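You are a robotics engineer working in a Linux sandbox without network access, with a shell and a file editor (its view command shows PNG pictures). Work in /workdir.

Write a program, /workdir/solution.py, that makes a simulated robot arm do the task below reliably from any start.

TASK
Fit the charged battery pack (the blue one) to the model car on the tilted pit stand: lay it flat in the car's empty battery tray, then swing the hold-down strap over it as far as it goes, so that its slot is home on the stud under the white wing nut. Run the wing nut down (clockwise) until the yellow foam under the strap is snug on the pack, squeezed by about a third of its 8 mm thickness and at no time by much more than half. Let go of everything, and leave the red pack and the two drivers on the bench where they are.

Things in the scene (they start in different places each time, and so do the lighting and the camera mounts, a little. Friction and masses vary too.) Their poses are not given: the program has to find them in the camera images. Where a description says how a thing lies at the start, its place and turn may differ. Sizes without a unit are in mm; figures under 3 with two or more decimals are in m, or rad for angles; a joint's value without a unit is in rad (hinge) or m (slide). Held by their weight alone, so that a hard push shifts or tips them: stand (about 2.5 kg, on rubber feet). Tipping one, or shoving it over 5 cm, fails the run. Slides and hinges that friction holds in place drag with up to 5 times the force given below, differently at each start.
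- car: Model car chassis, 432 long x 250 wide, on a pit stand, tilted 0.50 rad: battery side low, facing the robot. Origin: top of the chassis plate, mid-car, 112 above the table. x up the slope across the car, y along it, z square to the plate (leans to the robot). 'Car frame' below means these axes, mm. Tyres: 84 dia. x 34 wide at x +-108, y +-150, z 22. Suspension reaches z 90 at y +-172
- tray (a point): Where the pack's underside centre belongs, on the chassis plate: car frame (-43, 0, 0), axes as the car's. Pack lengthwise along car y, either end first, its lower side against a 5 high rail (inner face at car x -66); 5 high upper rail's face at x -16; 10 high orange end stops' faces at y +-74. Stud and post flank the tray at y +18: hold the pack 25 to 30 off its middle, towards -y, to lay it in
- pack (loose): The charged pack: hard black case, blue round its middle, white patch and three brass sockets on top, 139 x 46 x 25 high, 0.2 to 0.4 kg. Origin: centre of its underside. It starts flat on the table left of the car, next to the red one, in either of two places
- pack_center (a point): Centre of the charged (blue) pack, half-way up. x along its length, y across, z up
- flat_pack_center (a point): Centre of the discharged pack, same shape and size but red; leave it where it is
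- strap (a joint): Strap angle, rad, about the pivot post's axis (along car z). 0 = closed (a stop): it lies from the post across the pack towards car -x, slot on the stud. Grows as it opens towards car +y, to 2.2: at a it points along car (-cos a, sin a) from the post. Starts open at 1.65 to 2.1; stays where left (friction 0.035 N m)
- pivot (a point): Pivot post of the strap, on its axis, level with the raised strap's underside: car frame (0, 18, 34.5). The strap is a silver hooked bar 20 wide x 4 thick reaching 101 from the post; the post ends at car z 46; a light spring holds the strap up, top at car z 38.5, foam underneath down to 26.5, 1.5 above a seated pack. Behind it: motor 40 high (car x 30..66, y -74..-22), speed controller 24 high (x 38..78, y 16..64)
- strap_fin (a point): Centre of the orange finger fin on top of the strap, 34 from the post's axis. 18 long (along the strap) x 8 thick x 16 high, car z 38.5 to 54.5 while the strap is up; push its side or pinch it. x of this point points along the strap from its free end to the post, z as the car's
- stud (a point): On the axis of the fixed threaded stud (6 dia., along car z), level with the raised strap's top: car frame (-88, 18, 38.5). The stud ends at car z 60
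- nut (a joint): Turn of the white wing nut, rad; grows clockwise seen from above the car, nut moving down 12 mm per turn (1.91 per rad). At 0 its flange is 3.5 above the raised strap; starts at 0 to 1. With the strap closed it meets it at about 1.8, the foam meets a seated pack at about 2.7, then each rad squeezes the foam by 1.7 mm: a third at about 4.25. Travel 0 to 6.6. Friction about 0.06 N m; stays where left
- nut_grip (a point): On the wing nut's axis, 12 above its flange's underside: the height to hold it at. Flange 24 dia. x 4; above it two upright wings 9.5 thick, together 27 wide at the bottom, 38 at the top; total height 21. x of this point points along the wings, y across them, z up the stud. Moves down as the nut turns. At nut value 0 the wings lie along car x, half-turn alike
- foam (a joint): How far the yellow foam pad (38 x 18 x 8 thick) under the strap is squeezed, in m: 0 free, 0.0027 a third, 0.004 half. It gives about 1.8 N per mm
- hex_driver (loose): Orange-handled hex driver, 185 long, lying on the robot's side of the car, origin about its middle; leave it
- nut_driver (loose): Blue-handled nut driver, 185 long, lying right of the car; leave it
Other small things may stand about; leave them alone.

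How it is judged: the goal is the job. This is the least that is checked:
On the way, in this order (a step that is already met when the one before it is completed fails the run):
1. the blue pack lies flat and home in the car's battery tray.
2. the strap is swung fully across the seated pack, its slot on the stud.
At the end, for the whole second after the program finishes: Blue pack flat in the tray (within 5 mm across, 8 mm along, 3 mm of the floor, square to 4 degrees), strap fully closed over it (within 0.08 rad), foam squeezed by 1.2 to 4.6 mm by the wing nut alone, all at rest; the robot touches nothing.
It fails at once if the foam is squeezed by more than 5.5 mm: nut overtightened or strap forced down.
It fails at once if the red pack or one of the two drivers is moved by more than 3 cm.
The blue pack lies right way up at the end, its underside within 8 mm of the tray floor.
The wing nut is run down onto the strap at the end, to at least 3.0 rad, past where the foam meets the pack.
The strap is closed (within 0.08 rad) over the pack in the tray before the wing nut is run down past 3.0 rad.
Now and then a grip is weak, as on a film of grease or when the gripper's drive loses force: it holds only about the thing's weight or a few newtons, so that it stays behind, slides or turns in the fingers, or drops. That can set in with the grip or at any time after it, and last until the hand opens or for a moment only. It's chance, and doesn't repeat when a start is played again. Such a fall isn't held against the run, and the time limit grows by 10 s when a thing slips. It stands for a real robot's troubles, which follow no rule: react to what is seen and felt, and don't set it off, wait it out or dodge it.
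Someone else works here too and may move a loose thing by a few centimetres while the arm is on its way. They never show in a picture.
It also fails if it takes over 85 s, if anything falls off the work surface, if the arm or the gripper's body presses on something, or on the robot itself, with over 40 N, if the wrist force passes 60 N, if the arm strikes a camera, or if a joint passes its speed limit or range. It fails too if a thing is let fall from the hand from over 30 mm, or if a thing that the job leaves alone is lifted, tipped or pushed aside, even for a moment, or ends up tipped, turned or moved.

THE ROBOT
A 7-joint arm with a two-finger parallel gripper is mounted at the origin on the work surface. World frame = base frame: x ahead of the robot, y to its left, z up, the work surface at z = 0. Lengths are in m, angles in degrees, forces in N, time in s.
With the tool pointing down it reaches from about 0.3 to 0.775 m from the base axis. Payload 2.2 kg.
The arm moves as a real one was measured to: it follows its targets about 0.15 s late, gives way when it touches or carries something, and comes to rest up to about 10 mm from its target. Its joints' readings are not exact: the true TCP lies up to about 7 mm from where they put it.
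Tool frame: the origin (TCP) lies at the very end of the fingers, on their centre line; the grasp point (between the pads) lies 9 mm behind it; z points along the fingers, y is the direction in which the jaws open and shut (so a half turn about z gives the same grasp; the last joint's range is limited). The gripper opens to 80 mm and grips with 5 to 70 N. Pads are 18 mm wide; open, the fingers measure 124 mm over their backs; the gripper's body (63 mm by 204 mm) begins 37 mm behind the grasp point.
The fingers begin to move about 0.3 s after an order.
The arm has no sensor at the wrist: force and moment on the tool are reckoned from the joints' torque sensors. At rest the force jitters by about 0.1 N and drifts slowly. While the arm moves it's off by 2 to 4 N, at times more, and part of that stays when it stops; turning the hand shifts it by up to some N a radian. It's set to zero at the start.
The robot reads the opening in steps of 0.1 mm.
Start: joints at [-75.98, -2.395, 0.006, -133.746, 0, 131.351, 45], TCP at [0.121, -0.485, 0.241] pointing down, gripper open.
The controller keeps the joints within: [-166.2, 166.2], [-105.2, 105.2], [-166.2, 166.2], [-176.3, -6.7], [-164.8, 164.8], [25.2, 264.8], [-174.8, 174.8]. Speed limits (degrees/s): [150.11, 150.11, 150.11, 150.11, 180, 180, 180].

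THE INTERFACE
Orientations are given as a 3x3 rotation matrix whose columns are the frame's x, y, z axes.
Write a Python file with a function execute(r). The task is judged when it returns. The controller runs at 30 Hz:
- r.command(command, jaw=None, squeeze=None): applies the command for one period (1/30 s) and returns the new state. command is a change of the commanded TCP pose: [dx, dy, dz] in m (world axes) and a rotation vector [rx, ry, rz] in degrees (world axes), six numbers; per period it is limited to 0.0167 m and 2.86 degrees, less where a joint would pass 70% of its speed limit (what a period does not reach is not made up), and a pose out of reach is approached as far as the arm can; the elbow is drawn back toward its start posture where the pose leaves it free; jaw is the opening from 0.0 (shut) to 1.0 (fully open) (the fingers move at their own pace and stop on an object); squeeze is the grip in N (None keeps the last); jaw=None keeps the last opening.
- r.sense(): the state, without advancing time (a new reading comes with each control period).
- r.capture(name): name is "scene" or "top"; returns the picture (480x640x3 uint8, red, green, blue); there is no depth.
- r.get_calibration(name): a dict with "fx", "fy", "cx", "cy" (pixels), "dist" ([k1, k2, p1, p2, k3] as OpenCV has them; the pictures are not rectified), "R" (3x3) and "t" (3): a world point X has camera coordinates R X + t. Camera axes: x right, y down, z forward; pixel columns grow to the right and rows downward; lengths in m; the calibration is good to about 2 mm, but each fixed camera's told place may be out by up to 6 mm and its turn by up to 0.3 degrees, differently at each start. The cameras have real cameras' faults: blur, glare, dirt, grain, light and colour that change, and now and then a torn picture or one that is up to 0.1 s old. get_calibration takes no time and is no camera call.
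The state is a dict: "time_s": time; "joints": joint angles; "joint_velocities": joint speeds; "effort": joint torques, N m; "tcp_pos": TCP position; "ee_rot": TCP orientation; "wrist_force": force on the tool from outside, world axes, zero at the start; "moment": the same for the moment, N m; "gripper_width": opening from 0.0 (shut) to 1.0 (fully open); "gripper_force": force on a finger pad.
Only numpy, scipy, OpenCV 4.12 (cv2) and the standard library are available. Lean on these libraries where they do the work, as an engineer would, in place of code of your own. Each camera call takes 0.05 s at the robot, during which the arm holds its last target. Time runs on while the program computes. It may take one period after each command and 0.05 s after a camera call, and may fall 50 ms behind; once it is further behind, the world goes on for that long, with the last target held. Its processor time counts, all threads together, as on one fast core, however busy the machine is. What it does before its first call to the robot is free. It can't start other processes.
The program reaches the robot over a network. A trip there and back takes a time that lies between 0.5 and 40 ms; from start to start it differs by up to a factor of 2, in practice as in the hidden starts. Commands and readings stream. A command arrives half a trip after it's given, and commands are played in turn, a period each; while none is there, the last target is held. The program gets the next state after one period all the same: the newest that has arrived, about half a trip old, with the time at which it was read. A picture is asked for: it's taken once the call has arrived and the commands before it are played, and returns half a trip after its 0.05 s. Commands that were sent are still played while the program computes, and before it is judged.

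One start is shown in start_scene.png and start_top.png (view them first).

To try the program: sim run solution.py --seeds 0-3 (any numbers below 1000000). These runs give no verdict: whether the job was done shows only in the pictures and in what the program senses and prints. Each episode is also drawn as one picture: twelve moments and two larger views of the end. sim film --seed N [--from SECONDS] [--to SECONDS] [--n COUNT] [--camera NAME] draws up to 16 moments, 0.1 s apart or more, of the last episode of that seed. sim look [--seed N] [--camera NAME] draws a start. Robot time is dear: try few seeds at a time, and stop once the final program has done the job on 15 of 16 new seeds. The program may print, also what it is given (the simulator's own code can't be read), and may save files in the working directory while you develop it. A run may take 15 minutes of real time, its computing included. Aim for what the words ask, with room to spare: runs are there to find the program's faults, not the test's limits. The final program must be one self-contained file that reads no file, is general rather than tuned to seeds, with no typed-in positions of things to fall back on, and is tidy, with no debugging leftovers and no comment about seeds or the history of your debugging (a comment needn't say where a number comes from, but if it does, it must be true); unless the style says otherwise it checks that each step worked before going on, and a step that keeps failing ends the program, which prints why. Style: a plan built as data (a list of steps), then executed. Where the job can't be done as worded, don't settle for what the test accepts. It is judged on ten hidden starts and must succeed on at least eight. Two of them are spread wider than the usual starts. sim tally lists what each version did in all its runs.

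View /workdir/start_scene.png

View /workdir/start_top.png

```bash
cd /workdir; ls -la; sim --help; sim run --help; sim look --help; sim film --help; nproc; python3 -c "import cv2,scipy,numpy;print(cv2.__version__,scipy.__version__,numpy.__version__)"; python3 -c "import matplotlib"
```

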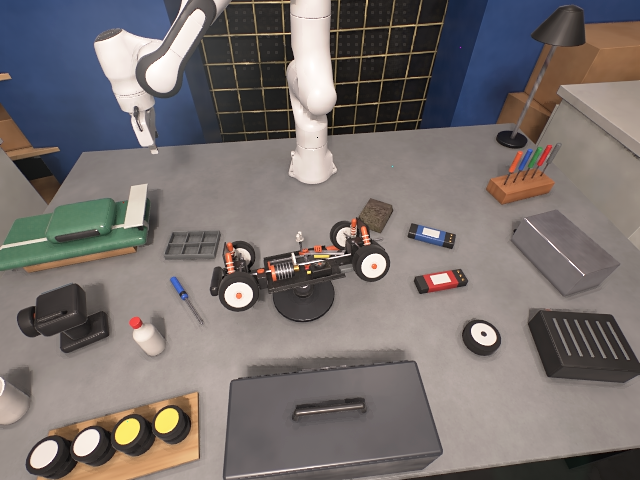

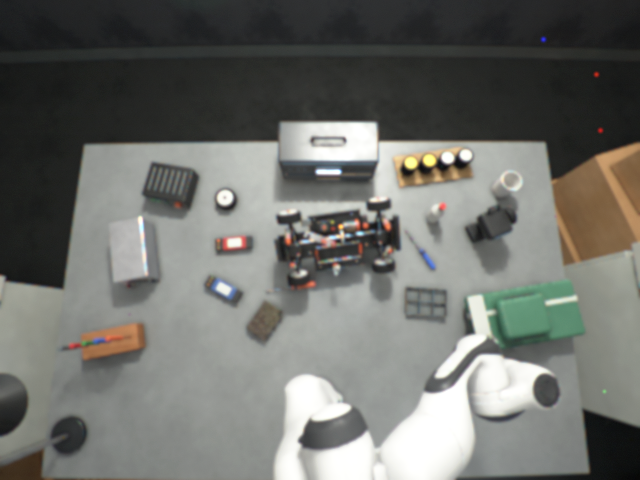

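```text
total 700
drwxr-xr-x  3 agent agent   4096 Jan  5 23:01 .
drwxr-xr-x 23 root  root    4096 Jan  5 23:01 ..
drwxr-xr-x  2 agent agent   4096 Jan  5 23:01 pics
-rw-r--r--  1 agent agent 362751 Jan  1  1970 start_scene.png
-rw-r--r--  1 agent agent 338805 Jan  1  1970 start_top.png
usage: sim [-h] {run,look,film,tally} ...

positional arguments:
  {run,look,film,tally}

options:
  -h, --help            show this help message and exit
usage: sim run [-h] [--seeds SEEDS] [--film] program

positional arguments:
  program

options:
  -h, --help     show this help message and exit
  --seeds SEEDS
  --film
usage: sim look [-h] [--seed SEED] [--camera CAMERA]

options:
  -h, --help       show this help message and exit
  --seed SEED
  --camera CAMERA
usage: sim film [-h] [--seed SEED] [--from START] [--to STOP] [--n N]
                [--camera CAMERA]

options:
  -h, --help       show this help message and exit
  --seed SEED
  --from START
  --to STOP
  --n N
  --camera CAMERA
4
4.12.0 1.16.1 2.3.5
Traceback (most recent call last):
  File "<string>", line 1, in <module>
    import matplotlib
ModuleNotFoundError: No module named 'matplotlib'
```

```bash
cd /workdir; mkdir -p data; cat > grab.py <<'E'
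import numpy as np, pickle, os, time
def execute(r):
    d={'cal':{n:r.get_calibration(n) for n in('scene','top')},'s':r.sense()}
    d['img']={n:[r.capture(n) for i in range(6)] for n in('scene','top')}
    print(d['cal'],d['s'],r.sense()['time_s'],os.getcwd())
    k='%d'%(abs(d['cal']['top']['t'][0])*1e7)
    print('key',k)
    pickle.dump(d,open('data/g_%s.pkl'%k,'wb'))
E
time sim run grab.py --seeds 0-1; ls data pics; sim look --seed 2; sim look --seed 2 --camera foo; sim tally
```

```text
seed 0: ran (2.11 s)
  peaks (forces smoothed over 0.04 s; joint_speed as a share of its limit): {'wrist_N': 0.06, 'joint_speed': 0.0}
  printed:
    {'scene': {'fx': 336.7111111111111, 'fy': 336.7111111111111, 'cx': 319.5, 'cy': 239.5, 'dist': array([ 0.003 , -0.0001,  0.    ,  0.    ,  0.    ]), 'R': array([[ 0.11110048,  0.99379432,  0.00543512],
           [ 0.75491122, -0.08083532, -0.65082616],
           [-0.64634799,  0.07641013, -0.75920733]]), 't': array([-0.02905171, -0.28953313,  1.29793839])}, 'top': {'fx': 332.2857142857143, 'fy': 332.2857142857143, 'cx': 325.7857142857143, 'cy': 260.64285714285717, 'dist': array([-0.0284,  0.    ,  0.    ,  0.    ,  0.    ]), 'R': array([[-0.02623834, -0.99965326, -0.00221644],
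           [-0.9793465 ,  0.02614987, -0.20049093],
           [ 0.20047937, -0.00308988, -0.97969305]]), 't': array([-0.0266989 ,  0.50334011,  1.15803538])}} {'time_s': 0.0, 'joints': array([-7.59814909e+01, -2.44873958e+00,  8.76102740e-03, -1.33918822e+02,
           -5.91755247e-06,  1.31331225e+02,  4.50030243e+01]), 'joint_velocities': array([-0.08495344, -0.10593869, -0.07655432, -0.04304506,  0.02435206,
            0.14776564,  0.03110903]), 'effort': array([-1.13455022e-02, -2.69519596e+01, -3.90277769e-02,  2.13369142e+01,
            4.66100759e-01,  2.45233996e+00,  4.93938145e-02]), 'tcp_pos': array([ 0.12089004, -0.48388505,  0.24034517]), 'ee_rot': array([[ 2.42330556e-01, -9.70193563e-01, -5.93834166e-04],
           [-9.70190717e-01, -2.42331284e-01,  2.34964661e-03],
           [-2.42351661e-03,  6.74122601e-06, -9.99997063e-01]]), 'wrist_force': array([0., 0., 0.]), 'moment': array([-0.00345562, -0.00223522, -0.0051978 ]), 'gripper_force': 0.0, 'gripper_width': 1.0006211180124223} 0.8 /workdir
    key 266988
seed 1: ran (2.06 s)
  peaks (forces smoothed over 0.04 s; joint_speed as a share of its limit): {'wrist_N': 0.06, 'joint_speed': 0.0}
  printed:
    {'scene': {'fx': 336.7111111111111, 'fy': 336.7111111111111, 'cx': 319.5, 'cy': 239.5, 'dist': array([ 0.003 , -0.0001,  0.    ,  0.    ,  0.    ]), 'R': array([[ 0.15997641,  0.98709264,  0.00746141],
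           [ 0.73135783, -0.11344656, -0.67249208],
           [-0.66296551,  0.11303983, -0.7400667 ]]), 't': array([-0.06216176, -0.28061397,  1.27961275])}, 'top': {'fx': 332.2857142857143, 'fy': 332.2857142857143, 'cx': 325.7857142857143, 'cy': 260.64285714285717, 'dist': array([-0.0284,  0.    ,  0.    ,  0.    ,  0.    ]), 'R': array([[-4.08364598e-02, -9.99121157e-01, -9.44968786e-03],
           [-9.77192157e-01,  4.19091403e-02, -2.08180479e-01],
           [ 2.08393549e-01,  7.32807112e-04, -9.78044780e-01]]), 't': array([-0.00389975,  0.49968526,  1.17831691])}} {'time_s': 0.0, 'joints': array([-7.59796125e+01, -2.44701813e+00,  6.14146066e-03, -1.33920692e+02,
            5.24701497e-04,  1.31336194e+02,  4.49993115e+01]), 'joint_velocities': array([-0.07318394, -0.07604835,  0.07700176,  0.02658276,  0.03445508,
            0.0866727 ,  0.05416764]), 'effort': array([-9.86356608e-03, -2.69409326e+01, -3.37266903e-02,  2.13500406e+01,
            4.75923481e-01,  2.45657510e+00,  4.92211612e-02]), 'tcp_pos': array([ 0.12088561, -0.48388904,  0.24032374]), 'ee_rot': array([[ 2.42374999e-01, -9.70182470e-01, -5.79333222e-04],
           [-9.70179675e-01, -2.42375691e-01,  2.32849282e-03],
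           [-2.39947921e-03, -2.31112827e-06, -9.99997121e-01]]), 'wrist_force': array([0., 0., 0.]), 'moment': array([ 0.00512924, -0.01173546,  0.00347205]), 'gripper_force': 0.0, 'gripper_width': 1.0006211180124223} 0.75 /workdir
    key 38997
2 run
data:
g_266988.pkl
g_38997.pkl

pics:
picture: /workdir/pics/look_1.png
version 1, grab.py: 2 runs, on seeds 0-1; peak wrist force 0 N, highest fall 0 mm, largest shift of a thing to be left alone 0 mm
The program as it stands hasn't run.

real	0m8.046s
user	0m0.022s
sys	0m0.006s
refused: cameras: scene, top
```

```bash
cd /workdir; cat > grab.py <<'E'
import numpy as np, pickle, os, time
def execute(r):
    d={'cal':{n:r.get_calibration(n) for n in('scene','top')},'s':r.sense()}
    d['img']={n:[r.capture(n) for i in range(5)] for n in('scene','top')}
    k='%d'%(abs(d['cal']['top']['t'][0])*1e7)
    print('key',k)
    pickle.dump(d,open('data/g_%s.pkl'%k,'wb'))
E
sim run grab.py --seeds 2-11 | grep -E "^seed|key" | paste - - | awk '{gsub(":","",$2); system("mv data/g_"$NF".pkl data/s"$2".pkl")}'; mv data/g_266988.pkl data/s0.pkl; mv data/g_38997.pkl data/s1.pkl; ls data
cat > util.py <<'E'
import numpy as np, cv2, pickle
def load(s): return pickle.load(open(f'data/s{s}.pkl','rb'))
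def proj(c,X):
    X=np.asarray(X,float); p=X@c['R'].T+c['t']; x=p[...,:2]/p[...,2:]; r2=(x*x).sum(-1,keepdims=True)
    x=x*(1+c['dist'][0]*r2+c['dist'][1]*r2*r2); return x*[c['fx'],c['fy']]+[c['cx'],c['cy']]
def crop(im,c,X,w,h,z):
    u,v=proj(c,X).astype(int); return cv2.resize(im[v-h//2:v+h//2,u-w//2:u+w//2],None,fx=z,fy=z,interpolation=cv2.INTER_CUBIC)
def save(n,im): cv2.imwrite(n,np.clip(im,0,255).astype(np.uint8)[...,::-1])
E
python3 -c "
from util import *
for n,w,h,z in(('scene',220,130,4),('top',170,110,5)):
  T=[]
  for s in range(6):
    d=load(s); im=np.median(d['img'][n],0).astype(np.uint8); T.append(crop(im,d['cal'][n],[.55,-.05,.11],w,h,z))
  save('pics/a_%s.png'%n,np.vstack([np.hstack(T[i:i+2]) for i in(0,2,4)]))
for n in('scene','top'):
  T=[load(s)['img'][n][0] for s in range(12)]
  save('pics/b_%s.png'%n,np.vstack([np.hstack(T[i:i+3]) for i in(0,3,6,9)]))
"
```

View /workdir/pics/a_scene.png

View /workdir/pics/a_top.png

View /workdir/pics/b_scene.png

View /workdir/pics/b_top.png

```text
s0.pkl
s1.pkl
s10.pkl
s11.pkl
s2.pkl
s3.pkl
s4.pkl
s5.pkl
s6.pkl
s7.pkl
s8.pkl
s9.pkl
```

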